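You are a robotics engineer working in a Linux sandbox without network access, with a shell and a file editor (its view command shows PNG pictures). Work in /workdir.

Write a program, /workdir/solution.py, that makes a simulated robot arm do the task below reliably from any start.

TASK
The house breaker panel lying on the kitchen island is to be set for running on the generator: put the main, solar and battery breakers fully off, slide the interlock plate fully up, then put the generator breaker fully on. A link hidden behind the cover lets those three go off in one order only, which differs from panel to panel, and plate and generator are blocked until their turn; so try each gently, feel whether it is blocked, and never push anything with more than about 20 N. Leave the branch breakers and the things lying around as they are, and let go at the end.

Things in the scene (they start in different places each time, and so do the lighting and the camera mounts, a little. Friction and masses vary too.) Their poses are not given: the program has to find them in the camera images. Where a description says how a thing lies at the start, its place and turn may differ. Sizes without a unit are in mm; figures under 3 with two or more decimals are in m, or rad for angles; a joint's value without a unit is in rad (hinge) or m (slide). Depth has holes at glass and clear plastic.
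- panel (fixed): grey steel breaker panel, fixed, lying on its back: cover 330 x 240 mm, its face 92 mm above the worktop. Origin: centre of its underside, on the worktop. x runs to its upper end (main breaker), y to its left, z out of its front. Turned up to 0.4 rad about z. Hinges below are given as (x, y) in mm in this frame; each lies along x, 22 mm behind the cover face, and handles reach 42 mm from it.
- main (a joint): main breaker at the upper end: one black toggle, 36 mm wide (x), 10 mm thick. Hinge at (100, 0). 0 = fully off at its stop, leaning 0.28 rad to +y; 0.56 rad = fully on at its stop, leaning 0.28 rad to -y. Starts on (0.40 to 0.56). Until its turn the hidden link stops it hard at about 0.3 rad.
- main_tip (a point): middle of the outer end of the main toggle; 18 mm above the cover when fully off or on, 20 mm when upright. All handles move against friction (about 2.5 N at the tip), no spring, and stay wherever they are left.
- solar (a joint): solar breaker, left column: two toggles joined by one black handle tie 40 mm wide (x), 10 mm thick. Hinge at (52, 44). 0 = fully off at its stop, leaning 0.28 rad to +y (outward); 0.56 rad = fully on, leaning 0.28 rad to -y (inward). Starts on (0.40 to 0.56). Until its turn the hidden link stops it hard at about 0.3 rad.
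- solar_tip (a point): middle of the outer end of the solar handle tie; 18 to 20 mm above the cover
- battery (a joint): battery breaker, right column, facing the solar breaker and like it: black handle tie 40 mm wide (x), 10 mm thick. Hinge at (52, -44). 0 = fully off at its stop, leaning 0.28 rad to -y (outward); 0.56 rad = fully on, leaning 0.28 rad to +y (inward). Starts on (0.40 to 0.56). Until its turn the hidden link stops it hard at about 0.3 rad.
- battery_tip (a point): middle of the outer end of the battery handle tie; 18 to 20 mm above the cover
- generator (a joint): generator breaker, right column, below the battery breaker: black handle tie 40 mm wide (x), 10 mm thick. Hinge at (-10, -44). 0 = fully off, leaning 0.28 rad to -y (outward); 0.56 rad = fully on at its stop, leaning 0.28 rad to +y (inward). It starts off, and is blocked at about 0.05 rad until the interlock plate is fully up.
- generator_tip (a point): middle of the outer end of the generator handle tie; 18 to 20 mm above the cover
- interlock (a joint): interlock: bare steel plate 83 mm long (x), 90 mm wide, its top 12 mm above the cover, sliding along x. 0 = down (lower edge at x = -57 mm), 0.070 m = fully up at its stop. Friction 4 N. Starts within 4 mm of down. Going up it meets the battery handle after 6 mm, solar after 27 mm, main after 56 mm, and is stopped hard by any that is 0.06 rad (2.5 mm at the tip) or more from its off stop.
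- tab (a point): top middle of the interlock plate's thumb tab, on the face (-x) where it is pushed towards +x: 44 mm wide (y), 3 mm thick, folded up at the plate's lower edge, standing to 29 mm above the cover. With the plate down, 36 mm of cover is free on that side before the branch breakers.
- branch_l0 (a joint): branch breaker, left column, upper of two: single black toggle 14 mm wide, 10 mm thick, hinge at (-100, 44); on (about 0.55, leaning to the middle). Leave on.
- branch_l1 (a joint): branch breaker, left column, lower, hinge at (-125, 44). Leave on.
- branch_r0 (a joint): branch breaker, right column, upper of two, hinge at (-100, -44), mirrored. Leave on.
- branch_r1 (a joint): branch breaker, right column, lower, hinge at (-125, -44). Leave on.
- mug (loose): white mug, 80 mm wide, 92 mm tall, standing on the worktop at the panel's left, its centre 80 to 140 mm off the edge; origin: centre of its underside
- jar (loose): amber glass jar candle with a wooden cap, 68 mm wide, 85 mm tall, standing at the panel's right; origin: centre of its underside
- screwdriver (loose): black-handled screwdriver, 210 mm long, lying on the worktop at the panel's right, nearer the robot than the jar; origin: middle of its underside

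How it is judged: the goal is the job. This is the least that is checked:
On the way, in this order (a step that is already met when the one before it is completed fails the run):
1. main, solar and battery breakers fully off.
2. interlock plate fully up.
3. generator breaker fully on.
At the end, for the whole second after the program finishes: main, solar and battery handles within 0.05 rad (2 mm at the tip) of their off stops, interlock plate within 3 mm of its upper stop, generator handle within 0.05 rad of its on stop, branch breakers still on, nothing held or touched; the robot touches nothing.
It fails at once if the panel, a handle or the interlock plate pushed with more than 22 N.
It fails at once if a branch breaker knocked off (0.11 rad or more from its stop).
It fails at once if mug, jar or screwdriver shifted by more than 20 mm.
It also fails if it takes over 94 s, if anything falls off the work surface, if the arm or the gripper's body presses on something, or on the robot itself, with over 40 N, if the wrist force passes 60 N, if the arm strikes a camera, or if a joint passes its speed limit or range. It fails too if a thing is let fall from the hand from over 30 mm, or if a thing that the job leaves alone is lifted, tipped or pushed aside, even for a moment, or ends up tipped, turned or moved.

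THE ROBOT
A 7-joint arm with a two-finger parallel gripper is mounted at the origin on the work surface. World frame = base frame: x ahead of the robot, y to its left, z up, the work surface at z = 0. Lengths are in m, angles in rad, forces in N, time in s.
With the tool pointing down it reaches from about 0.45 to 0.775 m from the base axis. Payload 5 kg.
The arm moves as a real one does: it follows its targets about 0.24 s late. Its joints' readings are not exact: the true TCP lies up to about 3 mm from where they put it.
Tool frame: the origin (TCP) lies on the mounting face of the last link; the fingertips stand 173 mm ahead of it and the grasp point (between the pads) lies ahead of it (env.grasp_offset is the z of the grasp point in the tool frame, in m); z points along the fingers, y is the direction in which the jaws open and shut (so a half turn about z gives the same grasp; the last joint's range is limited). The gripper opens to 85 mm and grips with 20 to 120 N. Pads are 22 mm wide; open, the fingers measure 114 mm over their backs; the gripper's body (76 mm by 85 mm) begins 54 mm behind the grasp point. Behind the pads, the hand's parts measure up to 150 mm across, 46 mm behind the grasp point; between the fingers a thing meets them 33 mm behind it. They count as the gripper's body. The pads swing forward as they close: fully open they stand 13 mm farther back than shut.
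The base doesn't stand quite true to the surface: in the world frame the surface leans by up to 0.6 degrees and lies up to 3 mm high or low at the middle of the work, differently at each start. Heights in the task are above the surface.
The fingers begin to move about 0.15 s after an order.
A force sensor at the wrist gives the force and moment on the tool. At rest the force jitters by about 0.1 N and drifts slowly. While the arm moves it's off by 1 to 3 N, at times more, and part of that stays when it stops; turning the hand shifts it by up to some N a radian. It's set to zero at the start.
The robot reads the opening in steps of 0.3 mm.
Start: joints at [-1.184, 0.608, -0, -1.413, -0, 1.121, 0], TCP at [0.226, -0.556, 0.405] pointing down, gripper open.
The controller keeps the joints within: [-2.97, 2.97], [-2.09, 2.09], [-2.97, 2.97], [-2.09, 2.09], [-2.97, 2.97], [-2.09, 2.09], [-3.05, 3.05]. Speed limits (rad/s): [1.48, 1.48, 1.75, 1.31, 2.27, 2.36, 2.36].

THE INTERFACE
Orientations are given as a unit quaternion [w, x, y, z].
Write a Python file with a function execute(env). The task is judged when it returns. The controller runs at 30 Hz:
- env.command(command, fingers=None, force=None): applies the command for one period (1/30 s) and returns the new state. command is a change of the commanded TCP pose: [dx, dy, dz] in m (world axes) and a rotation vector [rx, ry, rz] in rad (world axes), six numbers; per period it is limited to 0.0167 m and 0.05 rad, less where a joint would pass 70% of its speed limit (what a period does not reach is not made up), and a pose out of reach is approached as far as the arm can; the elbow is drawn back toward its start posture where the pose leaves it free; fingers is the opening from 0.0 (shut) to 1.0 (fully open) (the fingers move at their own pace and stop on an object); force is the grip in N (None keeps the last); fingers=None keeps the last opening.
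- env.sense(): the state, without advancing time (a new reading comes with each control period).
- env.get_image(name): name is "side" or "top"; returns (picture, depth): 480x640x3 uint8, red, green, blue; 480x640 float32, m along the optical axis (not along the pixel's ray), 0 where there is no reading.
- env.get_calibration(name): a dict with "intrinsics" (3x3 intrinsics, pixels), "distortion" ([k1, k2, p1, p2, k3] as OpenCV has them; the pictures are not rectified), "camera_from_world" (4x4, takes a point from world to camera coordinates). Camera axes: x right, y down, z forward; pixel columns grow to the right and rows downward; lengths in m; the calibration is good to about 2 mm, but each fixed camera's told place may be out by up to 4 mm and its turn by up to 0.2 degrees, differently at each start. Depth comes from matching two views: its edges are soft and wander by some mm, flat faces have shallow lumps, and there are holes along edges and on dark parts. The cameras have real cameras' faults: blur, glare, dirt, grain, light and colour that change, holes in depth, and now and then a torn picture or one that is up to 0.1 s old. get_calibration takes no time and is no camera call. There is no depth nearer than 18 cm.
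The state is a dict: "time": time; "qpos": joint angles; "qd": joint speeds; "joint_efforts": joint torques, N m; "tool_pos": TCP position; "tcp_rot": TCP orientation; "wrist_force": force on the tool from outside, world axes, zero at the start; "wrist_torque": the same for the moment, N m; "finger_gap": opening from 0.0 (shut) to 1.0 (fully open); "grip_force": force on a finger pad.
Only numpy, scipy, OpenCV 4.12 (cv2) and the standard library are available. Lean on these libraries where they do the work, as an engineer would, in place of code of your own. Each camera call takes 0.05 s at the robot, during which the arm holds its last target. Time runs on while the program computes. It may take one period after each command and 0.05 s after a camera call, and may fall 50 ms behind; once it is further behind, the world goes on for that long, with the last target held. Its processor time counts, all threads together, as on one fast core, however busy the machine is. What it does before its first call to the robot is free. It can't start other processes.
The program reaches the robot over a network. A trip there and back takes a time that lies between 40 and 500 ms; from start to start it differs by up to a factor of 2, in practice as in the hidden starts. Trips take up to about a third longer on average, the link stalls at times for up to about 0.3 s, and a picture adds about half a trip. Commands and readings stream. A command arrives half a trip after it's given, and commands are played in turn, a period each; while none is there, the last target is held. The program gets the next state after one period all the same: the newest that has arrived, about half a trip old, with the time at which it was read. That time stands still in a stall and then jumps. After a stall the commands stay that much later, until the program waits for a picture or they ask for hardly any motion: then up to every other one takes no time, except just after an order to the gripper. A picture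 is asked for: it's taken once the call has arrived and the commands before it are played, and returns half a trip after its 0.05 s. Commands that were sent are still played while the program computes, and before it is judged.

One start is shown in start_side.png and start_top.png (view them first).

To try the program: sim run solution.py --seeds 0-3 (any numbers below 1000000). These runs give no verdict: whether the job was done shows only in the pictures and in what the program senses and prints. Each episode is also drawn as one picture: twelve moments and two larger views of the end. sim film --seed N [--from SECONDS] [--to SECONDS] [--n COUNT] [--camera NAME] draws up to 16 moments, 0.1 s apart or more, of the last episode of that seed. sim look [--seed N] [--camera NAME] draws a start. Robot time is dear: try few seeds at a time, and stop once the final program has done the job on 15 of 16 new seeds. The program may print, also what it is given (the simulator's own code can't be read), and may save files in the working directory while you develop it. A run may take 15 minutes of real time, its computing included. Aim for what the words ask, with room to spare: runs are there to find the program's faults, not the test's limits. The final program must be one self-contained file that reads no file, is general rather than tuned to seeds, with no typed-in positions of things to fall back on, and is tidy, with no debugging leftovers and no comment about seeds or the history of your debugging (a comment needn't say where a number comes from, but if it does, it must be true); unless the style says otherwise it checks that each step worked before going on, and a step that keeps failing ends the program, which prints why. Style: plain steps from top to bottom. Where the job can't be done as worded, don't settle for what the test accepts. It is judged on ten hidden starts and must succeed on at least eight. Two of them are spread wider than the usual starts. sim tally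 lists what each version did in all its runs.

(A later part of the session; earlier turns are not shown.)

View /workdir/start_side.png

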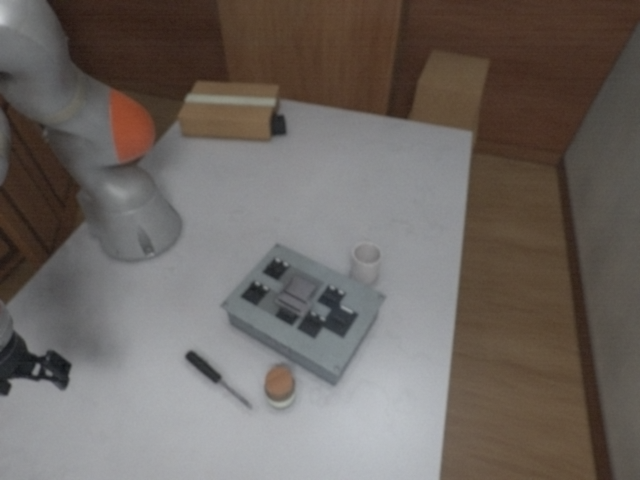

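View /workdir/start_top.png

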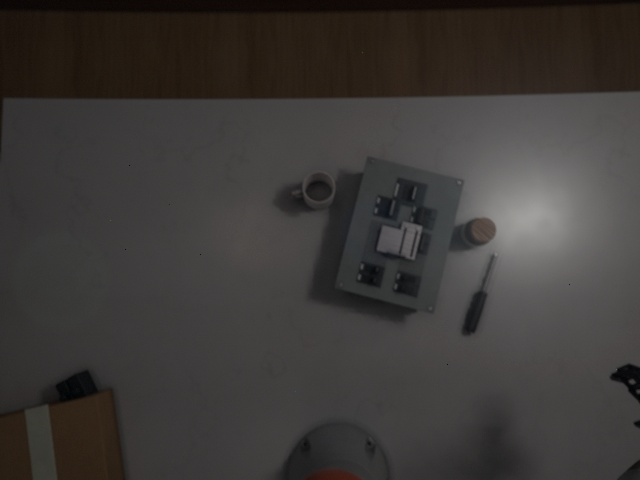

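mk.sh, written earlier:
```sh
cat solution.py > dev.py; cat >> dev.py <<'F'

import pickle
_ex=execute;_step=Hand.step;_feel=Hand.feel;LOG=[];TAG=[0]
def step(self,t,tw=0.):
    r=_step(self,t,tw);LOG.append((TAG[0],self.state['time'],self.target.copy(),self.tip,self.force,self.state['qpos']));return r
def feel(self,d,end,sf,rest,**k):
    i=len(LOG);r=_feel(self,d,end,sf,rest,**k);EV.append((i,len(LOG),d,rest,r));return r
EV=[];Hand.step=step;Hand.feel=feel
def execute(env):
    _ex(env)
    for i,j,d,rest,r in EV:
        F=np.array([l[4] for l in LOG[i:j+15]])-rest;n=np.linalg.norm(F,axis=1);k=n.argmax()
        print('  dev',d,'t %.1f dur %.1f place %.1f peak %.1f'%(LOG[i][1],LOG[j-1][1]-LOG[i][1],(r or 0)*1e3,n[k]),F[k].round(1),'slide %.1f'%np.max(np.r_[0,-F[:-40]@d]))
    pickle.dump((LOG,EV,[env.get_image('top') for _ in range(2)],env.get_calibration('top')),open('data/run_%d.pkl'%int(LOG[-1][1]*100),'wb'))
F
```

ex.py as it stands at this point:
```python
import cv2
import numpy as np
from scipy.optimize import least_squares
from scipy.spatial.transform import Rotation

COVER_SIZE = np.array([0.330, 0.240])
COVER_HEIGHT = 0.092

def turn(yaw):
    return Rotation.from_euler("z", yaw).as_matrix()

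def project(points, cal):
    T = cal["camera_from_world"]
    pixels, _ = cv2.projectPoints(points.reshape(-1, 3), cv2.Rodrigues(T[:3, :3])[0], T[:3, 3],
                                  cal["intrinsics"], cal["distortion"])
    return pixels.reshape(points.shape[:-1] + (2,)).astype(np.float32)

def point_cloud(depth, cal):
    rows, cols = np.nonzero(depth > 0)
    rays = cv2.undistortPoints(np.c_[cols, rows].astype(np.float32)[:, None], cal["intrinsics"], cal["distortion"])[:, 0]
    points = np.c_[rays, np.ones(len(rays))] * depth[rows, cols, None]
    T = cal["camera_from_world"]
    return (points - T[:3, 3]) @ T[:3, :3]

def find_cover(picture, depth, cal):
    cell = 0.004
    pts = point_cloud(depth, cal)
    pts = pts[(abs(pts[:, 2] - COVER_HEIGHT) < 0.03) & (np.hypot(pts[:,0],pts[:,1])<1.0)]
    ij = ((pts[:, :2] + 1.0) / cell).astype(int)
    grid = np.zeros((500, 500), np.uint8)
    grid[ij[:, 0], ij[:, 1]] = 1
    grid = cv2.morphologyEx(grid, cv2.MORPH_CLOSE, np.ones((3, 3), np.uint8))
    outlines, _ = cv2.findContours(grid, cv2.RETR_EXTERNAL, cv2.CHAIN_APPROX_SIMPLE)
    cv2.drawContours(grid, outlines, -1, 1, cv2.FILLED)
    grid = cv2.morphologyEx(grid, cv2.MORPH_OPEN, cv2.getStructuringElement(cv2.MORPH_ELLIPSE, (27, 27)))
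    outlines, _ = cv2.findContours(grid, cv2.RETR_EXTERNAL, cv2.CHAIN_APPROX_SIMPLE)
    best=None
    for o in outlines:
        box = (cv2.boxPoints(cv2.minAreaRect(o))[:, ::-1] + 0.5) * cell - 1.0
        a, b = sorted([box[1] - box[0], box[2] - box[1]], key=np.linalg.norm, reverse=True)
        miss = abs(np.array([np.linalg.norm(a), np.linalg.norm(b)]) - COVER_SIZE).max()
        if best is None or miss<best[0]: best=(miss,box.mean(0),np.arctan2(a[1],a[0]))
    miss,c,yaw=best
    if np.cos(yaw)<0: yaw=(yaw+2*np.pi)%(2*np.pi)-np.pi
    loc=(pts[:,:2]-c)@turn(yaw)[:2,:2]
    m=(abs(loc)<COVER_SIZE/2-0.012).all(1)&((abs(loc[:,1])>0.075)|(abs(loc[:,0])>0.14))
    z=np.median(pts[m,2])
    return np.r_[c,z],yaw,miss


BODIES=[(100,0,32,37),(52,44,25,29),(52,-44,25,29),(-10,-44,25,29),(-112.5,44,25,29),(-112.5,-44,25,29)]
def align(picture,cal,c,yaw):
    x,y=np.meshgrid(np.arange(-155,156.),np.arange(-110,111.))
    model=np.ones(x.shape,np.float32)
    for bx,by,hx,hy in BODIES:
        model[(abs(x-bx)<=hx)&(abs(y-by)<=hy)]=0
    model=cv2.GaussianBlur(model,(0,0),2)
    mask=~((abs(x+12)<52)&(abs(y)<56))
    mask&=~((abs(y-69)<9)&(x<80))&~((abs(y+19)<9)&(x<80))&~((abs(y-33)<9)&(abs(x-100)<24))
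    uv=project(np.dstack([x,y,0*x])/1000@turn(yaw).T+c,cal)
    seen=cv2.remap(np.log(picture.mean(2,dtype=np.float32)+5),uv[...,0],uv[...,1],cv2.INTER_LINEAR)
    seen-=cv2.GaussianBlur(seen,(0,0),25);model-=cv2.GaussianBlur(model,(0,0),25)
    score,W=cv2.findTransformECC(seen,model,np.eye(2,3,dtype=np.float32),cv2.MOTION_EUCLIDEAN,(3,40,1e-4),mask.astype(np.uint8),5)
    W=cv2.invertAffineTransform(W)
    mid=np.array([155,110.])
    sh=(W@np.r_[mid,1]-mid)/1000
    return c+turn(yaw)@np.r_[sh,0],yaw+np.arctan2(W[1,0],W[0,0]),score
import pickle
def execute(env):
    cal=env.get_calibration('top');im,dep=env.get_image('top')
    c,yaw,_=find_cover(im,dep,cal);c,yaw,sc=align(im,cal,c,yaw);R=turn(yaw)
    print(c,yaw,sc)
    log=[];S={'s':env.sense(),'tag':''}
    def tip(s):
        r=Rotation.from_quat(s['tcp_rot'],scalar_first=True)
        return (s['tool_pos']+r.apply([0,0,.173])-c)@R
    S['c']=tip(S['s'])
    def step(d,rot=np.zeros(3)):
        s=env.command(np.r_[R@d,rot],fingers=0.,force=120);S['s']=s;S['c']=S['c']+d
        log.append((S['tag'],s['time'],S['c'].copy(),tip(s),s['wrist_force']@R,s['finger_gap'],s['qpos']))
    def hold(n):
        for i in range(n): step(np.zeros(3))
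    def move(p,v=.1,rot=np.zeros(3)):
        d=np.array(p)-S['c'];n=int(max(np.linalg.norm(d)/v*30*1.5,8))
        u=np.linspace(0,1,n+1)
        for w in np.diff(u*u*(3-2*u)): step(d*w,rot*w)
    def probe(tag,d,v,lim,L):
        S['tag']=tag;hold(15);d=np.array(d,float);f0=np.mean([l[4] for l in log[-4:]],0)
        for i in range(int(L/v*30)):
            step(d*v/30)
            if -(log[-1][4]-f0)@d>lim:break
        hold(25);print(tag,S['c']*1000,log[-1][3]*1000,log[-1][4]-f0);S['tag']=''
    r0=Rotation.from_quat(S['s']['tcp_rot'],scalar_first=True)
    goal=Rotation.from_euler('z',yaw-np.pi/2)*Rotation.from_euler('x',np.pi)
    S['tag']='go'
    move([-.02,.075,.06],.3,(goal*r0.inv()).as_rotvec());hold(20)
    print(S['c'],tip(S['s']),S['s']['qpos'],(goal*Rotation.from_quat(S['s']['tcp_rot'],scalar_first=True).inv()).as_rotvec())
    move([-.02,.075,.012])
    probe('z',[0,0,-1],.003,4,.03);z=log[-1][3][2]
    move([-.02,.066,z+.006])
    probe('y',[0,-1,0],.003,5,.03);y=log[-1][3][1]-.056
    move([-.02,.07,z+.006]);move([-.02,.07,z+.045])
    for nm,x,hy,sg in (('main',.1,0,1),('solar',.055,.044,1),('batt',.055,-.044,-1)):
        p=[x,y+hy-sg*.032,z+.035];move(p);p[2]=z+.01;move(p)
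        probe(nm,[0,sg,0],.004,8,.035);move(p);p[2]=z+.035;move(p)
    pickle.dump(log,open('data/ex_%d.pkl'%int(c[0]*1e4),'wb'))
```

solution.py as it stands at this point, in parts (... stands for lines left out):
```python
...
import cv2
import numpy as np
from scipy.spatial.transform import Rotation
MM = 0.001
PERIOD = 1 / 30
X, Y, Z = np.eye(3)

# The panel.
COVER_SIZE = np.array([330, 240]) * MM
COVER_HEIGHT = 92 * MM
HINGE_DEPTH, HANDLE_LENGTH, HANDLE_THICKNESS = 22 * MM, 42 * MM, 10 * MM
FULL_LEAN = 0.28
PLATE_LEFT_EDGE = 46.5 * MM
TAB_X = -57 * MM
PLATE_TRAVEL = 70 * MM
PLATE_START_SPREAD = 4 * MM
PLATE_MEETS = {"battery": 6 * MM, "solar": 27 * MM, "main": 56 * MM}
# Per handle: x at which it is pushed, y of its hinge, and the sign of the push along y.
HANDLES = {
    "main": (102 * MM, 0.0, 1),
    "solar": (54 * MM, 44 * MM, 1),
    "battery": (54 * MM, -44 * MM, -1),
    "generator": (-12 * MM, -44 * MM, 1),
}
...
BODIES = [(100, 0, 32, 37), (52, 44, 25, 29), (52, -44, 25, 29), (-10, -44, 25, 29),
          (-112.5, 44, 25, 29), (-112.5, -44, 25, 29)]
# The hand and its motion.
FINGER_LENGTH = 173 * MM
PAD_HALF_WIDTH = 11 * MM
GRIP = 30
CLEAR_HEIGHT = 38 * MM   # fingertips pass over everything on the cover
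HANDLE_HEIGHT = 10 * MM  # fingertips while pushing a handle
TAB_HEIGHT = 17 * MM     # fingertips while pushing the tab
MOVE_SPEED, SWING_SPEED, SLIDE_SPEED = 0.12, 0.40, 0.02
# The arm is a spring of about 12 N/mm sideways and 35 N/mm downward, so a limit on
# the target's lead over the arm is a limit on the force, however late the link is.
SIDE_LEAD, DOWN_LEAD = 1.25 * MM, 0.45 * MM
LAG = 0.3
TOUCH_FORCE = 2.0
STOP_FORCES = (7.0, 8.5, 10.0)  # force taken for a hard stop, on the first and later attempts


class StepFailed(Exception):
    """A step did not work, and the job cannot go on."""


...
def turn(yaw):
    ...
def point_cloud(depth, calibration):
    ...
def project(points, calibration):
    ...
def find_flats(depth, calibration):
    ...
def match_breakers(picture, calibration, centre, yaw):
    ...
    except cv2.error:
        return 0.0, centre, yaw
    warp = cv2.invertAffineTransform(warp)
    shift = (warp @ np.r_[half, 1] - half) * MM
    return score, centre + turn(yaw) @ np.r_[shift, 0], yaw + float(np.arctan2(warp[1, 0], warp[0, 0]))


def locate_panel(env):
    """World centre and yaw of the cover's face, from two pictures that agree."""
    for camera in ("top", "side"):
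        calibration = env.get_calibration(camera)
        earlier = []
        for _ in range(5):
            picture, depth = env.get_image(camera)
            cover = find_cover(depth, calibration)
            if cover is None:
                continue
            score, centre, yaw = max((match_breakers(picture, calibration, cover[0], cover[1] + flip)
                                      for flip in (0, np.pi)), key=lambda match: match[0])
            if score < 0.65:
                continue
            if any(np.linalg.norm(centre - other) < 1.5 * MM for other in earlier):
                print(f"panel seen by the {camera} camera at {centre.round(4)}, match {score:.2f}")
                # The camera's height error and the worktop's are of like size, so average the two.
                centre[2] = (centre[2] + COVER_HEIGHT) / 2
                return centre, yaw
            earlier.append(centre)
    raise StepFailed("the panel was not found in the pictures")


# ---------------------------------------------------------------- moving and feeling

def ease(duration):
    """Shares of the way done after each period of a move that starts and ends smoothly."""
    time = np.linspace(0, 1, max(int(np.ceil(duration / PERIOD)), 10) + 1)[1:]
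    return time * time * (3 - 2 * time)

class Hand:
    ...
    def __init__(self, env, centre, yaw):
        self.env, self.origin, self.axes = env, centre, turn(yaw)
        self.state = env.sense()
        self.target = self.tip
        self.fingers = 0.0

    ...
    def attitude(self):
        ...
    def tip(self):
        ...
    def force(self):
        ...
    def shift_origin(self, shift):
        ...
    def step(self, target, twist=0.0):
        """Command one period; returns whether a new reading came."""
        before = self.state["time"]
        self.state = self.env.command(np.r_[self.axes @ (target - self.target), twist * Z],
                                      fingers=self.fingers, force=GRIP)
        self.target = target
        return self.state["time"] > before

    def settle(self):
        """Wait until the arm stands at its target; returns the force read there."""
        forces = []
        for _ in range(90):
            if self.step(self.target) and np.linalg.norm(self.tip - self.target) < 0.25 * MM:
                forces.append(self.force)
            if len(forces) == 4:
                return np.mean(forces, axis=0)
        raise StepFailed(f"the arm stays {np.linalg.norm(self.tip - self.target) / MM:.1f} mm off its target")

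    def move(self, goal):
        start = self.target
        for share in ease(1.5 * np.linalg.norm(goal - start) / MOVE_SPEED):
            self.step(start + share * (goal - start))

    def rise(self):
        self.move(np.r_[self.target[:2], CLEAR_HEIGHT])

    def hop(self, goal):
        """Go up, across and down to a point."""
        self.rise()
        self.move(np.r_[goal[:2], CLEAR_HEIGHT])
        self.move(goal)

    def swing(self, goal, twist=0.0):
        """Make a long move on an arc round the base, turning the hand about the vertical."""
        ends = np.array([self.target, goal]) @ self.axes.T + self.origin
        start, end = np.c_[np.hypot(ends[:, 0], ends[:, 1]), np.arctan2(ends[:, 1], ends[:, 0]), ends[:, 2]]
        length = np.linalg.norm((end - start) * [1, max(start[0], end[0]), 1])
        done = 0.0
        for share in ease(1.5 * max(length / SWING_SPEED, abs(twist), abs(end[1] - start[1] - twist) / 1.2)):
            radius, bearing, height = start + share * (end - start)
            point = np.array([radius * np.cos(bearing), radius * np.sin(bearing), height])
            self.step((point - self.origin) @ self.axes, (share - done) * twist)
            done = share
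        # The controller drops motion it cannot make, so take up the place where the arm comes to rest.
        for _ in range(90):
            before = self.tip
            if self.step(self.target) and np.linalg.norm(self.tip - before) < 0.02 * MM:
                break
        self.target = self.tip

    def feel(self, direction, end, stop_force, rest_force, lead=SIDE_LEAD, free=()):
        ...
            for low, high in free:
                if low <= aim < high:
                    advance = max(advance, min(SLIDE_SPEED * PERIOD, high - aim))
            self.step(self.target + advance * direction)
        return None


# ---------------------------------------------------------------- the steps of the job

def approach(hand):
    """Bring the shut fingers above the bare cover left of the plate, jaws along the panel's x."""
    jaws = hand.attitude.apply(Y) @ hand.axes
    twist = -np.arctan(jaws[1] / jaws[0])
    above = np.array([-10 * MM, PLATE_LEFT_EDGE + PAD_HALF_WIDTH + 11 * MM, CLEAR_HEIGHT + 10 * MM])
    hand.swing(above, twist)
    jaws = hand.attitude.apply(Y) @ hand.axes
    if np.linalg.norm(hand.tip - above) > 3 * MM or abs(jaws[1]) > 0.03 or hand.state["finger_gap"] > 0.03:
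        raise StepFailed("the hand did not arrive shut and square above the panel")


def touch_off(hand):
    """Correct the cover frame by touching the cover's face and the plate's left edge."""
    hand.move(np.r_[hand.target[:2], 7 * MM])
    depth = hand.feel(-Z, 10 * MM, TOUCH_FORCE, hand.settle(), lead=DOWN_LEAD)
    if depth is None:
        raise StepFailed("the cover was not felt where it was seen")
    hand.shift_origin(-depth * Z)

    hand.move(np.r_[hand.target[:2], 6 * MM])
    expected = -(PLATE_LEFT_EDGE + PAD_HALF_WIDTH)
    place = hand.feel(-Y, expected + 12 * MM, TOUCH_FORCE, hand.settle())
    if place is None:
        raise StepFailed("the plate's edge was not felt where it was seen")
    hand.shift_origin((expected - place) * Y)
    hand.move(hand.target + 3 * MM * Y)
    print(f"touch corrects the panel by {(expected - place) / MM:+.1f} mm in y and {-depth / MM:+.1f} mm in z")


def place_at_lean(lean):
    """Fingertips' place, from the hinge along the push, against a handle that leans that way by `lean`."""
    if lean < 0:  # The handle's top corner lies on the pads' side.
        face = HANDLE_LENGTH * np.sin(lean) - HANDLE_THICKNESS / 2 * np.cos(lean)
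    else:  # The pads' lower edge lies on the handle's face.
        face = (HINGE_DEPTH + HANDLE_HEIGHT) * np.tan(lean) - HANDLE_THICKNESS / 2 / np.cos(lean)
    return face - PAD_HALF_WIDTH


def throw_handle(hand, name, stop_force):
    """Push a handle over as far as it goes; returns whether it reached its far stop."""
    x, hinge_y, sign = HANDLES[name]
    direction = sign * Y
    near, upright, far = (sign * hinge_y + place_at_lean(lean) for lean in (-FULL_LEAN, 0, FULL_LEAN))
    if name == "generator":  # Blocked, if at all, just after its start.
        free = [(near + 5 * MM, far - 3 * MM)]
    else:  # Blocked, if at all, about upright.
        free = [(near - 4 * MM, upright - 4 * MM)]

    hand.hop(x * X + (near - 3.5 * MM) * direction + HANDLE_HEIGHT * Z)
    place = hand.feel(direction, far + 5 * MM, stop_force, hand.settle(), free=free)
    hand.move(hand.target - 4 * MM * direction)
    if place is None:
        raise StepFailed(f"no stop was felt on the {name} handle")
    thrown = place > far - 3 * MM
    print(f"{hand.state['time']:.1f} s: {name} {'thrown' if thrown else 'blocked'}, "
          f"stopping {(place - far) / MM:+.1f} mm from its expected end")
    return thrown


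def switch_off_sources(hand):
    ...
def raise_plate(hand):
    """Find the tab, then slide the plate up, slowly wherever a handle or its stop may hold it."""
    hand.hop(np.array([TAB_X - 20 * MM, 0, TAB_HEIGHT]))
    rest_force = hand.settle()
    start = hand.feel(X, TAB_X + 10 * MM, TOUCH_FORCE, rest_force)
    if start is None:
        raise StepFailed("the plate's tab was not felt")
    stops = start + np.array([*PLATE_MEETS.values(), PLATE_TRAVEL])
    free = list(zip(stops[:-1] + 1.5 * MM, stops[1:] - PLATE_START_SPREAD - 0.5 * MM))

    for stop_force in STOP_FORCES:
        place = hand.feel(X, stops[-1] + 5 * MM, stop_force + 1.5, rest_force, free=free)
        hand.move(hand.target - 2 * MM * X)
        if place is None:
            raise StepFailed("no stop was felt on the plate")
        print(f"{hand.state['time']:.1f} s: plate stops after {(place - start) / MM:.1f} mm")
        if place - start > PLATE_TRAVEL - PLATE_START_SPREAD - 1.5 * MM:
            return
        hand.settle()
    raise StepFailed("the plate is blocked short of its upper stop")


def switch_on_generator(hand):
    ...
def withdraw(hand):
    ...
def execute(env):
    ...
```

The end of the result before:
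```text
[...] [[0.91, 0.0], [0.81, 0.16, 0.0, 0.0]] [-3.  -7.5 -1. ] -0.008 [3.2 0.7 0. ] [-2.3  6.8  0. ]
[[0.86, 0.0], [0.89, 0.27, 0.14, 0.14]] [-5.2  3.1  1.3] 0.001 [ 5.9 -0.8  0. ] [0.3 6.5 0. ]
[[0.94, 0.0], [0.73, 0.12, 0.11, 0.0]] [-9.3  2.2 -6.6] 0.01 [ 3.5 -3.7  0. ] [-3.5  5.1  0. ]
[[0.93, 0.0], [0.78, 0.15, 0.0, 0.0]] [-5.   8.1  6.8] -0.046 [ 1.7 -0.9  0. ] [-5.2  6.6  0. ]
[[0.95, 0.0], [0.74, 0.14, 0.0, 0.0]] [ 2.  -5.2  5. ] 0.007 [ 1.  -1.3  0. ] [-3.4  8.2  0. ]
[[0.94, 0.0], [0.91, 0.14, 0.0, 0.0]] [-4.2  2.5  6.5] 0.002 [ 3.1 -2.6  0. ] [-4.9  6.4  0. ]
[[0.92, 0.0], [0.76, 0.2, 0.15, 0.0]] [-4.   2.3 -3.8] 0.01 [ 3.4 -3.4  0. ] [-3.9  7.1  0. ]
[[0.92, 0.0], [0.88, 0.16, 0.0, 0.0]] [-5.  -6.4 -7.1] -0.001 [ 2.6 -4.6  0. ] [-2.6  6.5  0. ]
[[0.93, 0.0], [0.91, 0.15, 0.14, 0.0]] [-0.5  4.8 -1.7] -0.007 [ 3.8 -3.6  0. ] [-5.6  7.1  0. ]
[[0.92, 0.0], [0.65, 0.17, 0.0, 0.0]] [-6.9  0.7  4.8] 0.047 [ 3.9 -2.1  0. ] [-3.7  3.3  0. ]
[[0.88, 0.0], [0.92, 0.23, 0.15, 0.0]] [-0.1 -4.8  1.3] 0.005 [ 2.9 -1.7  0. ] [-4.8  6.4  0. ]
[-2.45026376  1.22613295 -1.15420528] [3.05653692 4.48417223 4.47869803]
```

```bash
cd /workdir; python3 - <<'E'
s=open('solution.py').read()
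def between(a,b,new):
    global s
    i=s.index(a);j=s.index(b,i);s=s[:i]+new+s[j:]
def rep(a,b):
    global s
    assert s.count(a)==1,a
    s=s.replace(a,b)
between('def locate_panel','# ---------------------------------------------------------------- moving','''def sight_panel(env, camera):
    """World centre and yaw of the cover's face from two agreeing pictures of one camera, or None."""
    calibration = env.get_calibration(camera)
    earlier = []
    for _ in range(4):
        picture, depth = env.get_image(camera)
        matches = [match_breakers(picture, calibration, centre, yaw + flip)
                   for centre, yaw in find_flats(depth, calibration) for flip in (0, np.pi)]
        score, centre, yaw = max(matches, key=lambda match: match[0], default=(0, None, None))
        if score > 0.7:
            if any(np.linalg.norm(centre - other) < 2 * MM for other in earlier):
                print(f"{camera} camera: panel at {centre.round(4)}, match {score:.2f}")
                return centre, yaw
            earlier.append(centre)
    return None


def locate_panel(env):
    """World centre and yaw of the cover's face; the top camera's yaw is preferred."""
    for _ in range(3):
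        sightings = [seen for seen in (sight_panel(env, camera) for camera in ("top", "side")) if seen]
        if sightings:
            centres = np.array([centre for centre, _ in sightings])
            # The cameras' errors and the worktop's height error are independent and of like size.
            height = np.mean([*centres[:, 2], COVER_HEIGHT])
            return np.r_[centres[:, :2].mean(axis=0), height], sightings[0][1]
    raise StepFailed("the panel was not found in the pictures")


''')
between('    def settle','    def move','''    def settle(self):
        """Wait until the arm stands at its target, and take the force read there as zero."""
        goal = self.target
        for _ in range(3):
            forces = []
            for _ in range(50):
                if self.step(goal) and np.linalg.norm(self.tip - goal) < 0.2 * MM:
                    forces.append(self.force)
                if len(forces) == 4:
                    self.rest_force = np.mean(forces, axis=0)
                    return
            if np.linalg.norm(self.force - self.rest_force) > STOP_FORCES[0]:
                raise StepFailed("the fingers rest on something unexpected")
            # The controller drops motion that it cannot make in time, so order the rest again.
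            self.target = self.tip
            self.move(goal)
        raise StepFailed("the arm cannot reach its target")

''')
between('    def rise','    def swing','''    def hop(self, goal):
        """Go up, across and down to a point."""
        self.move(np.r_[self.target[:2], CLEAR_HEIGHT])
        self.move(np.r_[goal[:2], CLEAR_HEIGHT])
        self.move(goal)

''')
between('        # The controller drops motion it cannot make, so take','\n\n# ---------------------------------------------------------------- the steps','''
    def feel(self, direction, end, stop_force, lead=SIDE_LEAD, free=()):
        """Push along an axis until the force opposing it is stop_force, and let off at once.

        Places are measured along the direction. The stretches in `free` hold no hard stop and
        are crossed faster. Returns the fingertips' place at the stop, or None if `end` was reached.
        """
        deadline = self.state["time"] + 25
        while self.tip @ direction < end:
            if self.state["time"] > deadline:
                raise StepFailed("a push neither advances nor meets a stop")
            place, aim = self.tip @ direction, self.target @ direction
            advance = np.clip(place + lead - aim, 0, lead / LAG * PERIOD)
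            limit = stop_force
            for low, high in free:
                if low <= place < high:
                    advance = max(advance, min(SLIDE_SPEED * PERIOD, high - aim))
                    limit = stop_force + MOVING_FORCE_ERROR
            load = self.force - self.rest_force
            if -load @ direction > limit or np.linalg.norm(load) > limit + SIDE_FORCE_ALLOWANCE:
                self.step(self.target + (place - aim - 1 * MM) * direction)
                return place
            self.step(self.target + advance * direction)
        return None
''')
rep("        self.fingers = 0.0\n","        self.rest_force = self.force\n        self.fingers = 0.0\n")
rep('''0.12, 0.40, 0.02''','0.12, 0.40, 0.025')
rep('1.25 * MM, 0.45 * MM','1.5 * MM, 0.5 * MM')
rep('TOUCH_FORCE = 2.0\n','TOUCH_FORCE = 3.0\nTAB_TOUCH_FORCE = 2.0  # below the plate\'s friction\nMOVING_FORCE_ERROR = 3.0\nSIDE_FORCE_ALLOWANCE = 3.5  # the pads\' friction adds force across the push\n')
between('def approach','def place_at_lean','''def approach(hand):
    """Bring the shut fingers above the bare cover left of the plate, jaws along the panel's x."""
    jaws = hand.attitude.apply(Y) @ hand.axes
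    above = np.array([-12 * MM, PLATE_LEFT_EDGE + PAD_HALF_WIDTH + 12 * MM, CLEAR_HEIGHT + 10 * MM])
    hand.swing(above, twist=-np.arctan(jaws[1] / jaws[0]))
    hand.settle()
    jaws = hand.attitude.apply(Y) @ hand.axes
    if abs(jaws[1]) > 0.03 or hand.state["finger_gap"] > 0.03:
        raise StepFailed("the hand did not arrive shut and square above the panel")


def touch_off(hand):
    """Correct the cover frame by touching the cover's face and the plate's left edge."""
    hand.move(np.r_[hand.target[:2], 7 * MM])
    hand.settle()
    depth = hand.feel(-Z, 10 * MM, TOUCH_FORCE, lead=DOWN_LEAD)
    if depth is None:
        raise StepFailed("the cover was not felt where it was seen")
    hand.shift_origin(-depth * Z)

    hand.move(np.r_[hand.target[:2], 6 * MM])
    hand.settle()
    expected = -(PLATE_LEFT_EDGE + PAD_HALF_WIDTH)
    place = hand.feel(-Y, expected + 15 * MM, TOUCH_FORCE)
    if place is None:
        raise StepFailed("the plate's edge was not felt where it was seen")
    hand.shift_origin((expected - place) * Y)
    hand.move(hand.target + 3 * MM * Y)
    print(f"touch corrects the panel by {(expected - place) / MM:+.1f} mm in y and {-depth / MM:+.1f} mm in z")


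''')
rep('''        free = [(near + 5 * MM, far - 3 * MM)]''','''        free = [(near + 5 * MM, far - 1.5 * MM)]''')
rep('''        free = [(near - 4 * MM, upright - 4 * MM)]''','''        free = [(-np.inf, upright - 3.5 * MM), (upright + 2 * MM, far - 1.5 * MM)]''')
rep('''    place = hand.feel(direction, far + 5 * MM, stop_force, hand.settle(), free=free)''','''    hand.settle()
    place = hand.feel(direction, far + 6 * MM, stop_force, free=free)''')
rep("thrown = place > far - 3 * MM","thrown = place > far - 2 * MM")
between("    hand.hop(np.array([TAB_X","    if start is None",'''    hand.hop(np.array([TAB_X - 23 * MM, 0, TAB_HEIGHT]))
    hand.settle()
    start = hand.feel(X, TAB_X + 10 * MM, TAB_TOUCH_FORCE)
''')
rep("stops[:-1] + 1.5 * MM","stops[:-1] + 0.5 * MM")
rep("stop_force + 1.5, rest_force, free","stop_force + 1.5, free")
open('solution.py','w').write(s)
m=open('mk.sh').read()
m=m.replace('sf,rest,**k','sf,**k').replace('d,rest,r));','d,self.rest_force,r));').replace("[env.get_image('top') for _ in range(2)]","env.get_image('top')")
open('mk.sh','w').write(m)
E
rm data/run_*; sh mk.sh; sim run dev.py --seeds 4-7
```

```text
seed 4: ran (70.86 s, 0.74 s of it while the program computed)
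  peaks (forces smoothed over 0.04 s; joint_speed as a share of its limit): {'wrist_N': 11.3, 'joint_speed': 0.44}
  printed:
    top camera: panel at [0.5443 0.1224 0.094 ], match 0.94
    side camera: panel at [0.5429 0.1248 0.0947], match 0.89
    touch corrects the panel by -0.7 mm in y and +1.6 mm in z
    22.9 s: solar thrown, stopping +2.4 mm from its expected end
    27.0 s: battery blocked, stopping -10.8 mm from its expected end
    34.1 s: main thrown, stopping +2.5 mm from its expected end
    40.9 s: battery thrown, stopping +0.6 mm from its expected end
    60.1 s: plate stops after 69.4 mm
    67.5 s: generator thrown, stopping +1.6 mm from its expected end
    done: the panel is set for the generator
      dev [-0. -0. -1.] t 7.0 dur 4.0 place -1.6 peak 10.1 [-3.  -1.1  9.6] slide 0.2
      dev [-0. -1. -0.] t 11.9 dur 3.2 place -56.8 peak 9.0 [-0.2  8.9 -1.7] slide 0.7
      dev [0. 1. 0.] t 18.1 dur 4.5 place 39.4 peak 11.0 [ -0.4 -10.7   2.3] slide 5.9
      dev [-0. -1. -0.] t 25.0 dur 1.7 place 26.2 peak 10.2 [-0.5  9.   4.8] slide 4.3
      dev [0. 1. 0.] t 29.2 dur 4.6 place -4.5 peak 10.6 [  0.3 -10.4   1.8] slide 5.2
      dev [-0. -1. -0.] t 36.2 dur 4.3 place 37.6 peak 10.8 [ 0.8 10.7 -0.8] slide 3.5
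      dev [1. 0. 0.] t 44.1 dur 4.1 place -64.0 peak 5.0 [-4.7 -0.1  1.7] slide 1.2
      dev [1. 0. 0.] t 48.3 dur 11.5 place 5.4 peak 11.6 [-11.3   2.5   0.2] slide 5.4
      dev [0. 1. 0.] t 62.6 dur 4.6 place -49.4 peak 11.7 [  1.  -11.6   0.9] slide 5.2
seed 5: ran (70.76 s, 1.15 s of it while the program computed)
  peaks (forces smoothed over 0.04 s; joint_speed as a share of its limit): {'wrist_N': 13.13, 'joint_speed': 0.44}
  printed:
    top camera: panel at [0.5404 0.1919 0.0939], match 0.92
    touch corrects the panel by -0.9 mm in y and +0.5 mm in z
    24.3 s: solar thrown, stopping +2.1 mm from its expected end
    28.4 s: battery blocked, stopping -11.1 mm from its expected end
    35.4 s: main thrown, stopping +2.1 mm from its expected end
    42.0 s: battery thrown, stopping +1.1 mm from its expected end
    59.7 s: plate stops after 67.5 mm
    67.4 s: generator thrown, stopping +1.9 mm from its expected end
    done: the panel is set for the generator
      dev [-0. -0. -1.] t 7.9 dur 4.6 place -0.5 peak 8.6 [-1.8 -1.2  8.3] slide 0.7
      dev [-0. -1. -0.] t 13.5 dur 3.2 place -56.6 peak 8.2 [-0.   8.2 -0.7] slide 0.7
      dev [0. 1. 0.] t 19.6 dur 4.4 place 39.1 peak 11.4 [ -0.4 -11.2   1.5] slide 5.0
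      dev [-0. -1. -0.] t 26.4 dur 1.6 place 25.9 peak 9.8 [-0.9  8.7  4.3] slide 3.3
      dev [0. 1. 0.] t 30.6 dur 4.5 place -4.9 peak 10.8 [ -0.2 -10.7   1.7] slide 5.7
      dev [-0. -1. -0.] t 37.6 dur 4.1 place 38.1 peak 11.1 [ 1.6 10.6 -3. ] slide 3.7
      dev [1. 0. 0.] t 45.2 dur 3.9 place -64.3 peak 4.4 [-4.2  0.   1.3] slide 0.3
      dev [1. 0. 0.] t 49.1 dur 10.3 place 3.2 peak 13.6 [-12.3  -0.3   5.8] slide 5.0
      dev [0. 1. 0.] t 62.2 dur 4.8 place -49.1 peak 11.6 [  0.8 -11.5   0.4] slide 4.7
seed 6: ran (75.54 s, 0.6 s of it while the program computed)
  peaks (forces smoothed over 0.04 s; joint_speed as a share of its limit): {'wrist_N': 11.14, 'joint_speed': 0.44}
  printed:
    top camera: panel at [ 0.6138 -0.0647  0.0961], match 0.93
    side camera: panel at [ 0.6158 -0.0605  0.0946], match 0.91
    touch corrects the panel by -1.6 mm in y and -0.1 mm in z
    21.1 s: solar blocked, stopping -9.0 mm from its expected end
    25.8 s: battery blocked, stopping -8.8 mm from its expected end
    32.9 s: main thrown, stopping +1.7 mm from its expected end
    39.8 s: solar thrown, stopping +1.9 mm from its expected end
    46.5 s: battery thrown, stopping +1.1 mm from its expected end
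    64.4 s: plate stops after 68.5 mm
    72.1 s: generator thrown, stopping +1.7 mm from its expected end
    done: the panel is set for the generator
      dev [-0. -0. -1.] t 6.2 dur 5.1 place 0.1 peak 8.6 [-1.9 -1.9  8.1] slide 0.6
      dev [-0. -1. -0.] t 12.2 dur 3.4 place -55.9 peak 8.8 [ 0.8  8.7 -1.4] slide 0.6
      dev [0. 1. 0.] t 18.6 dur 2.2 place 28.0 peak 11.1 [-0.7 -9.3  5.9] slide 5.1
      dev [-0. -1. -0.] t 23.1 dur 2.4 place 28.2 peak 9.8 [0.4 9.6 2. ] slide 4.0
      dev [0. 1. 0.] t 28.0 dur 4.5 place -5.3 peak 10.5 [  0.1 -10.3   2. ] slide 3.9
      dev [0. 1. 0.] t 35.1 dur 4.3 place 38.9 peak 10.9 [ -0.6 -10.7   2.1] slide 3.6
      dev [-0. -1. -0.] t 41.9 dur 4.3 place 38.1 peak 10.8 [ 0.  10.7 -1.6] slide 3.7
      dev [1. 0. 0.] t 49.7 dur 3.5 place -66.1 peak 5.0 [-4.3  0.2  2.4] slide 0.8
      dev [1. 0. 0.] t 53.3 dur 10.8 place 2.4 peak 11.9 [-11.8  -1.3   0.5] slide 5.1
      dev [0. 1. 0.] t 66.9 dur 4.9 place -49.3 peak 11.7 [  1.1 -11.6   0.9] slide 4.4
seed 7: ran (70.74 s, 0.69 s of it while the program computed)
  peaks (forces smoothed over 0.04 s; joint_speed as a share of its limit): {'wrist_N': 13.3, 'joint_speed': 0.42}
  printed:
    top camera: panel at [0.5904 0.1431 0.0905], match 0.86
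    side camera: panel at [0.5872 0.1471 0.0932], match 0.90
    touch corrects the panel by -0.3 mm in y and +3.5 mm in z
    18.6 s: solar blocked, stopping -10.6 mm from its expected end
    23.1 s: battery blocked, stopping -8.9 mm from its expected end
    29.6 s: main thrown, stopping +1.4 mm from its expected end
    36.1 s: solar thrown, stopping +1.6 mm from its expected end
    42.4 s: battery thrown, stopping +1.4 mm from its expected end
    60.1 s: plate stops after 68.4 mm
    67.3 s: generator thrown, stopping +2.2 mm from its expected end
    done: the panel is set for the generator
      dev [-0. -0. -1.] t 6.9 dur 2.5 place -3.5 peak 7.8 [-1.9 -2.1  7.3] slide 0.4
      dev [-0. -1. -0.] t 10.3 dur 3.4 place -57.2 peak 7.7 [ 0.6  7.5 -2. ] slide 0.6
      dev [0. 1. 0.] t 16.7 dur 1.6 place 26.4 peak 12.3 [-1.1 -9.   8.3] slide 4.6
      dev [-0. -1. -0.] t 20.6 dur 2.2 place 28.1 peak 9.3 [0.4 9.1 1.9] slide 3.7
      dev [0. 1. 0.] t 25.2 dur 4.1 place -5.6 peak 11.2 [ -0.4 -10.7   3. ] slide 6.1
      dev [0. 1. 0.] t 31.8 dur 3.9 place 38.6 peak 11.2 [ -0.2 -10.6   3.6] slide 4.0
      dev [-0. -1. -0.] t 38.2 dur 3.9 place 38.4 peak 10.8 [ 0.7  9.9 -4.4] slide 3.2
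      dev [1. 0. 0.] t 45.8 dur 4.1 place -62.8 peak 4.5 [-4.3 -0.   1.4] slide 0.9
      dev [1. 0. 0.] t 50.0 dur 9.8 place 5.7 peak 14.4 [-11.7  -4.2   7.4] slide 5.1
      dev [0. 1. 0.] t 62.5 dur 4.5 place -48.8 peak 11.0 [  0.6 -10.8   2.3] slide 4.6
seed 4 drawn, picture: /workdir/pics/film_35_4.png
seed 5 drawn, picture: /workdir/pics/film_35_5.png
seed 6 drawn, picture: /workdir/pics/film_35_6.png
seed 7 drawn, picture: /workdir/pics/film_35_7.png
4 run
```

```bash
cd /workdir; cat > l2.py <<'E'
import pickle,glob,numpy as np,sys
np.set_printoptions(precision=1,suppress=True,linewidth=150)
for f in sorted(glob.glob('data/run_*')):
  L,EV,_,_=pickle.load(open(f,'rb'))
  for i,j,d,rest,r in EV[2:]:
    if abs(d[1]) and 0.02<r<0.03:
      print(f,d,r)
      for n in range(i+8,j+10,3): l=L[n];print('  %.3f'%l[1],'%.2f %.2f'%(l[2]@d*1e3,l[3]@d*1e3),l[4]-rest,'*' if i<=n<j else '')
E
python3 l2.py
```

```text
data/run_6923.pkl [-0. -1. -0.] 0.02592201192687309
  26.700 20.59 14.30 [-0.2  0.3 -0.1] *
  26.800 23.09 16.10 [-1.  -0.  -0.2] *
  26.900 24.50 18.29 [ 0.1  0.6 -0.1] *
  27.000 24.50 20.60 [ 0.1  0.1 -0.1] *
  27.100 24.50 22.27 [-0.3  3.2  3.5] *
  27.200 24.51 23.26 [-0.4  3.3  2.9] *
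  27.300 25.01 23.78 [-0.7  3.2  2.6] *
  27.400 25.46 24.05 [-0.5  3.   2.6] *
  27.500 25.76 24.37 [-0.3  3.   2.7] *
  27.600 26.13 24.76 [-0.4  2.9  2.8] *
  27.700 26.51 25.11 [-0.5  3.   2.9] *
  27.800 26.83 25.38 [-0.5  4.3  3.4] *
  27.900 27.06 25.65 [-0.5  5.7  3.8] *
  28.000 27.30 25.84 [-0.5  6.9  4.3] *
  28.100 24.81 26.03 [-0.6  8.2  4.4] 
  28.200 23.51 26.03 [-0.8  7.7  4.2] 
  28.300 21.79 25.67 [-0.4  2.4  1.8] 
  28.400 20.92 24.80 [ 0.2 -0.1 -0.1] 
data/run_6926.pkl [0. 1. 0.] 0.026398387699461266
  16.967 20.59 14.61 [-0.1 -0.3 -0.1] *
  17.067 23.09 16.44 [-0.  -0.1 -0.3] *
  17.167 24.50 18.65 [ 0.2 -0.7  0.5] *
  17.267 24.50 20.72 [-0.1 -4.6  4.4] *
  17.367 24.50 22.48 [-0.2 -3.8  4.1] *
  17.467 24.67 23.47 [ 0.1 -3.7  3.1] *
  17.567 25.17 23.91 [ 0.  -3.3  3. ] *
  17.667 25.64 24.22 [ 0.  -3.3  3.6] *
  17.767 25.98 24.61 [ 0.  -3.3  3.2] *
  17.867 26.41 25.05 [-0.1 -3.2  2.8] *
  17.967 26.80 25.44 [ 0.  -3.1  3.3] *
  18.067 27.22 25.81 [-0.2 -3.7  4.1] *
  18.167 27.53 26.11 [-0.6 -5.3  5.3] *
  18.267 27.81 26.40 [-0.6 -7.4  6.8] *
  18.367 24.98 26.64 [-1.2 -9.   8. ] 
  18.467 23.40 26.44 [-0.2 -4.3  4.7] 
  18.567 21.81 25.78 [-0.4 -0.1 -0. ] 
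data/run_6926.pkl [-0. -1. -0.] 0.028088987658990695
  20.833 20.59 14.55 [0.1 0.8 0.5] *
  20.933 23.09 16.45 [-0.2  0.1  0.1] *
  21.033 24.50 18.64 [-0.3  0.1 -0.2] *
  21.133 24.50 20.79 [-0.9  3.6  3. ] *
  21.233 24.50 22.35 [-0.5  3.2  3.8] *
  21.333 24.56 23.33 [-0.5  3.2  3.2] *
  21.433 25.06 23.81 [-0.2  3.   3.2] *
  21.533 25.48 24.05 [-0.2  3.1  3.1] *
  21.633 25.78 24.44 [-0.3  3.3  2.7] *
  21.733 26.17 24.80 [-0.1  3.1  2.7] *
  21.833 26.51 25.17 [-0.1  3.2  3.1] *
  21.933 26.89 25.52 [-0.   3.5  2.8] *
  22.033 27.26 25.87 [-0.   3.2  2.8] *
  22.133 27.62 26.25 [0.1 3.  2.4] *
  22.233 28.00 26.63 [-0.4  3.2  2.8] *
  22.333 28.38 27.00 [-0.   3.1  3. ] *
  22.433 28.72 27.35 [0.2 3.1 3.1] *
  22.533 29.11 27.72 [-0.2  3.3  3.1] *
  22.633 29.39 27.96 [0.1 5.7 2.8] *
  22.733 27.09 28.11 [0.2 7.8 2.2] *
  22.833 26.22 28.25 [0.1 9.  1.6] 
  22.933 24.50 27.89 [-0.4  2.3  2.5] 
  23.033 23.20 27.18 [ 0.1 -0.3 -0.3] 
data/run_6934.pkl [-0. -1. -0.] 0.026171938580640375
  25.250 20.59 14.31 [-0.4  0.4 -0.2] *
  25.350 23.09 16.10 [ 0.2 -0.1 -0.3] *
  25.450 24.50 18.29 [-0.3  0.3 -0.5] *
  25.550 24.50 20.32 [-0.8  3.9  4.6] *
  25.650 24.50 22.17 [-0.1  3.5  3.6] *
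  25.750 24.50 23.26 [-0.2  3.2  3.7] *
  25.850 25.00 23.74 [0.3 3.2 3.8] *
  25.950 25.48 24.06 [0.2 3.4 4.2] *
  26.050 25.73 24.35 [0.1 3.6 3.8] *
  26.150 26.11 24.73 [0.4 3.7 4. ] *
  26.250 26.46 25.09 [0.4 3.5 3.5] *
  26.350 26.82 25.44 [0.1 3.5 3. ] *
  26.450 27.14 25.72 [-0.2  4.5  3.8] *
  26.550 27.38 25.95 [-0.4  5.8  4.5] *
  26.650 27.62 26.17 [-0.3  7.4  4.7] *
  26.750 24.76 26.36 [-0.6  8.8  4.9] 
  26.850 23.17 26.18 [-0.8  5.4  4.9] 
  26.950 21.59 25.67 [-0.2  0.6  0.5] 
data/run_7402.pkl [0. 1. 0.] 0.028000954984526993
  18.892 20.59 14.10 [-0.1 -0.6 -0.4] *
  18.992 23.09 15.75 [-0.2 -0.4  0.1] *
  19.092 24.50 17.90 [-0.4 -0.1 -0.2] *
  19.192 24.50 19.90 [-0.8 -4.7  4.2] *
  19.292 24.50 21.98 [-0.4 -3.6  3.4] *
  19.392 24.50 23.17 [ 0.1 -3.6  3.1] *
  19.492 25.00 23.78 [ 0.2 -3.5  3. ] *
  19.592 25.50 24.05 [ 0.4 -3.5  2.9] *
  19.692 25.74 24.36 [ 0.1 -3.5  3. ] *
  19.792 26.10 24.74 [ 0.5 -3.4  2.9] *
  19.892 26.48 25.09 [ 0.1 -3.4  3. ] *
  19.992 26.84 25.44 [ 0.1 -3.1  3. ] *
  20.092 27.19 25.80 [-0.  -3.1  2.7] *
  20.192 27.56 26.17 [ 0.  -3.   2.9] *
  20.292 27.91 26.53 [-0.1 -3.3  3. ] *
  20.392 28.28 26.91 [-0.3 -3.1  2.7] *
  20.492 28.64 27.26 [-0.3 -3.   2.9] *
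  20.592 29.01 27.58 [-0.  -4.   3.6] *
  20.692 29.26 27.88 [-0.2 -5.8  4.1] *
  20.792 27.00 28.04 [-0.5 -7.5  5. ] *
  20.892 26.14 28.26 [-0.7 -9.3  5.9] 
  20.992 24.41 28.03 [-0.  -4.3  3.9] 
  21.092 23.11 27.42 [ 0.3 -0.2 -0.2] 
data/run_7402.pkl [-0. -1. -0.] 0.02818991097649216
  23.392 20.59 14.06 [-0.2  0.1  0.2] *
  23.492 23.09 15.77 [-0.2 -0.1 -0. ] *
  23.592 24.50 17.87 [0.2 0.2 0.4] *
  23.692 24.50 20.05 [-0.1  3.3  2.8] *
  23.792 24.50 21.86 [-0.4  4.   3.3] *
  23.892 24.50 23.08 [0.1 3.4 2.4] *
  23.992 24.91 23.68 [0.3 3.2 2.1] *
  24.092 25.41 23.95 [0.7 3.  2.3] *
  24.192 25.64 24.22 [0.4 3.2 2.6] *
  24.292 25.98 24.58 [0.7 3.1 2.4] *
  24.392 26.32 24.93 [0.8 3.1 2.5] *
  24.492 26.65 25.26 [0.6 2.8 2.3] *
  24.592 26.96 25.57 [0.8 2.9 2.3] *
  24.692 27.30 25.93 [0.4 2.8 2.3] *
  24.792 27.65 26.24 [0.1 2.7 2.4] *
  24.892 27.98 26.57 [0.6 2.9 2.5] *
  24.992 28.31 26.93 [0.6 2.8 2.5] *
  25.092 28.65 27.26 [0.4 3.3 2.8] *
  25.192 28.99 27.57 [0.4 3.3 3.1] *
  25.292 29.32 27.90 [-0.   4.1  3.2] *
  25.392 29.52 28.06 [0.3 6.1 2.8] *
  25.492 27.19 28.21 [0.4 7.9 2.4] *
  25.592 26.33 28.35 [0.4 9.5 2.1] 
  25.692 24.60 28.12 [-0.1  4.9  2.9] 
  25.792 23.30 27.59 [0.3 0.1 0. ]
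```

```bash
cd /workdir; python3 - <<'E'
s=open('solution.py').read()
def rep(a,b):
    global s
    assert s.count(a)==1,a
    s=s.replace(a,b)
rep("[(-np.inf, upright - 3.5 * MM), (upright + 2 * MM, far - 1.5 * MM)]","[(-np.inf, upright - 5 * MM)]")
rep("1.5 * MM, 0.5 * MM","1.7 * MM, 0.5 * MM")
rep("TAB_X - 23 * MM","TAB_X - 20 * MM")
rep("stop_force + 1.5, free","stop_force, free")
rep("STOP_FORCES = (7.0, 8.5, 10.0)","STOP_FORCES = (7.0, 8.0, 9.0)")
rep("PLATE_LEFT_EDGE = 46.5 * MM","PLATE_LEFT_EDGE = 46.5 * MM  # as felt by the pads")
rep("# The arm is a spring of about 12 N/mm sideways and 35 N/mm downward","# Arm and fingers are a spring of about 9 N/mm sideways and 30 N/mm downward")
rep(", so a limit on\n# the target's",", so a limit\n# on the target's")
rep("LAG = 0.3\n","LAG = 0.3  # from a command to the reading of its effect\n")
open('solution.py','w').write(s)
E
rm data/run_*; sh mk.sh; sim run dev.py --seeds 2,3,16,17 | grep -v -e drawn -e camera:
```

```text
seed 2: ran (66.32 s, 0.73 s of it while the program computed)
  peaks (forces smoothed over 0.04 s; joint_speed as a share of its limit): {'wrist_N': 11.6, 'joint_speed': 0.47}
  printed:
    touch corrects the panel by -5.2 mm in y and +1.5 mm in z
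    22.2 s: solar thrown, stopping +1.9 mm from its expected end
    26.7 s: battery blocked, stopping -10.2 mm from its expected end
    33.9 s: main thrown, stopping +1.8 mm from its expected end
    41.2 s: battery thrown, stopping +1.3 mm from its expected end
    56.0 s: plate stops after 69.8 mm
    62.9 s: generator thrown, stopping +2.0 mm from its expected end
    done: the panel is set for the generator
      dev [-0. -0. -1.] t 6.1 dur 3.8 place -1.5 peak 7.7 [-1.7 -1.5  7.4] slide 0.1
      dev [-0. -1. -0.] t 10.9 dur 3.5 place -52.3 peak 8.3 [ 0.3  8.1 -1.9] slide 0.6
      dev [0. 1. 0.] t 17.3 dur 4.5 place 38.9 peak 11.3 [  0.5 -11.    2.7] slide 4.2
      dev [-0. -1. -0.] t 24.2 dur 2.1 place 26.8 peak 9.5 [-0.   9.   3.1] slide 4.8
      dev [0. 1. 0.] t 28.8 dur 4.7 place -5.2 peak 10.9 [ -0.9 -10.7   2.2] slide 4.5
      dev [-0. -1. -0.] t 36.1 dur 4.7 place 38.3 peak 12.0 [ 0.3 11.6 -3.4] slide 3.3
      dev [1. 0. 0.] t 44.3 dur 1.8 place -69.5 peak 4.8 [-4.3  0.2  2.1] slide 0.7
      dev [1. 0. 0.] t 46.1 dur 9.5 place 0.3 peak 12.5 [-11.6  -1.6   4.3] slide 5.1
      dev [0. 1. 0.] t 58.4 dur 4.1 place -49.0 peak 12.5 [  1.1 -12.4   1.4] slide 4.9
seed 3: ran (69.61 s, 0.74 s of it while the program computed)
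  peaks (forces smoothed over 0.04 s; joint_speed as a share of its limit): {'wrist_N': 13.52, 'joint_speed': 0.42}
  printed:
    touch corrects the panel by -2.8 mm in y and -2.4 mm in z
    20.9 s: solar blocked, stopping -9.3 mm from its expected end
    25.1 s: battery blocked, stopping -9.6 mm from its expected end
    32.4 s: main thrown, stopping +2.2 mm from its expected end
    39.2 s: solar thrown, stopping +2.2 mm from its expected end
    45.5 s: battery thrown, stopping +0.3 mm from its expected end
    59.5 s: plate stops after 68.6 mm
    66.2 s: generator thrown, stopping +1.7 mm from its expected end
    done: the panel is set for the generator
      dev [-0. -0. -1.] t 5.7 dur 6.1 place 2.4 peak 8.5 [-2.2  1.   8.1] slide 0.7
      dev [-0. -1. -0.] t 12.7 dur 3.0 place -54.7 peak 9.4 [1.4 9.1 1.9] slide 0.6
      dev [0. 1. 0.] t 18.5 dur 2.0 place 27.7 peak 10.2 [-1.4 -9.   4.5] slide 2.5
      dev [-0. -1. -0.] t 22.9 dur 1.9 place 27.4 peak 12.5 [-0.6 10.7  6.4] slide 4.0
      dev [0. 1. 0.] t 27.3 dur 4.8 place -4.8 peak 10.1 [  0.6 -10.1   0.3] slide 5.2
      dev [0. 1. 0.] t 34.6 dur 4.3 place 39.2 peak 10.5 [ -0.2 -10.4  -0.9] slide 4.0
      dev [-0. -1. -0.] t 41.3 dur 3.8 place 37.3 peak 10.9 [-0.5 10.6  2.6] slide 4.0
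      dev [1. 0. 0.] t 48.6 dur 2.3 place -65.6 peak 4.8 [-4.5 -0.5  1.5] slide 0.7
      dev [1. 0. 0.] t 51.0 dur 8.2 place 3.0 peak 14.1 [-11.4   1.9   8. ] slide 5.4
      dev [0. 1. 0.] t 62.0 dur 3.9 place -49.3 peak 11.2 [  0.9 -11.   -1.9] slide 4.9
seed 16: ran (63.12 s, 0.69 s of it while the program computed)
  peaks (forces smoothed over 0.04 s; joint_speed as a share of its limit): {'wrist_N': 11.05, 'joint_speed': 0.43}
  printed:
    touch corrects the panel by +0.3 mm in y and -1.1 mm in z
    23.1 s: solar thrown, stopping +2.3 mm from its expected end
    29.8 s: battery thrown, stopping +0.6 mm from its expected end
    37.1 s: main thrown, stopping +2.3 mm from its expected end
    53.1 s: plate stops after 67.8 mm
    59.7 s: generator thrown, stopping +1.4 mm from its expected end
    done: the panel is set for the generator
      dev [-0. -0. -1.] t 6.4 dur 5.3 place 1.1 peak 9.7 [-2.2  0.1  9.5] slide 0.5
      dev [-0. -1. -0.] t 12.7 dur 2.5 place -57.8 peak 8.8 [0.6 8.8 0.3] slide 0.5
      dev [0. 1. 0.] t 18.1 dur 4.7 place 39.3 peak 10.7 [  0.4 -10.5  -1.5] slide 3.7
      dev [-0. -1. -0.] t 25.2 dur 4.3 place 37.6 peak 11.1 [ 0.8 11.   0.8] slide 4.0
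      dev [0. 1. 0.] t 31.9 dur 4.9 place -4.7 peak 10.4 [  0.4 -10.3  -0.9] slide 4.9
      dev [1. 0. 0.] t 41.0 dur 3.0 place -62.5 peak 5.1 [-4.5  0.4  2.2] slide 0.9
      dev [1. 0. 0.] t 44.1 dur 8.7 place 5.3 peak 12.2 [-10.9   3.1   4.4] slide 5.4
      dev [0. 1. 0.] t 55.6 dur 3.8 place -49.6 peak 11.6 [  0.9 -11.5  -1.6] slide 4.6
seed 17: ran (67.68 s, 0.64 s of it while the program computed)
  peaks (forces smoothed over 0.04 s; joint_speed as a share of its limit): {'wrist_N': 13.37, 'joint_speed': 0.44}
  printed:
    touch corrects the panel by -4.2 mm in y and +3.4 mm in z
    17.8 s: solar blocked, stopping -9.2 mm from its expected end
    22.2 s: battery blocked, stopping -9.0 mm from its expected end
    29.4 s: main thrown, stopping +2.0 mm from its expected end
    36.3 s: solar thrown, stopping +2.1 mm from its expected end
    42.8 s: battery thrown, stopping +1.0 mm from its expected end
    57.5 s: plate stops after 66.6 mm
    64.2 s: generator thrown, stopping +1.9 mm from its expected end
    done: the panel is set for the generator
      dev [-0. -0. -1.] t 5.8 dur 2.5 place -3.4 peak 8.6 [-1.8  0.1  8.4] slide 0.4
      dev [-0. -1. -0.] t 9.2 dur 3.2 place -53.3 peak 9.1 [-0.  9.  1.] slide 0.4
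      dev [0. 1. 0.] t 15.3 dur 2.1 place 27.8 peak 10.1 [-0.8 -8.9  4.7] slide 4.0
      dev [-0. -1. -0.] t 19.7 dur 2.1 place 28.0 peak 11.0 [-0.5  9.8  5. ] slide 4.9
      dev [0. 1. 0.] t 24.3 dur 4.7 place -5.0 peak 10.4 [  1.1 -10.4  -0.2] slide 4.0
      dev [0. 1. 0.] t 31.6 dur 4.4 place 39.1 peak 10.9 [  0.4 -10.9  -0.4] slide 4.0
      dev [-0. -1. -0.] t 38.4 dur 4.1 place 38.0 peak 10.2 [-0.1 10.1  0.3] slide 3.3
      dev [1. 0. 0.] t 46.0 dur 3.1 place -61.7 peak 4.8 [-4.4  0.1  1.8] slide 0.6
      dev [1. 0. 0.] t 49.2 dur 8.0 place 4.9 peak 14.4 [-11.3   1.6   8.7] slide 5.2
      dev [0. 1. 0.] t 60.0 dur 3.9 place -49.1 peak 11.2 [  0.8 -11.   -1.8] slide 4.6
4 run
```

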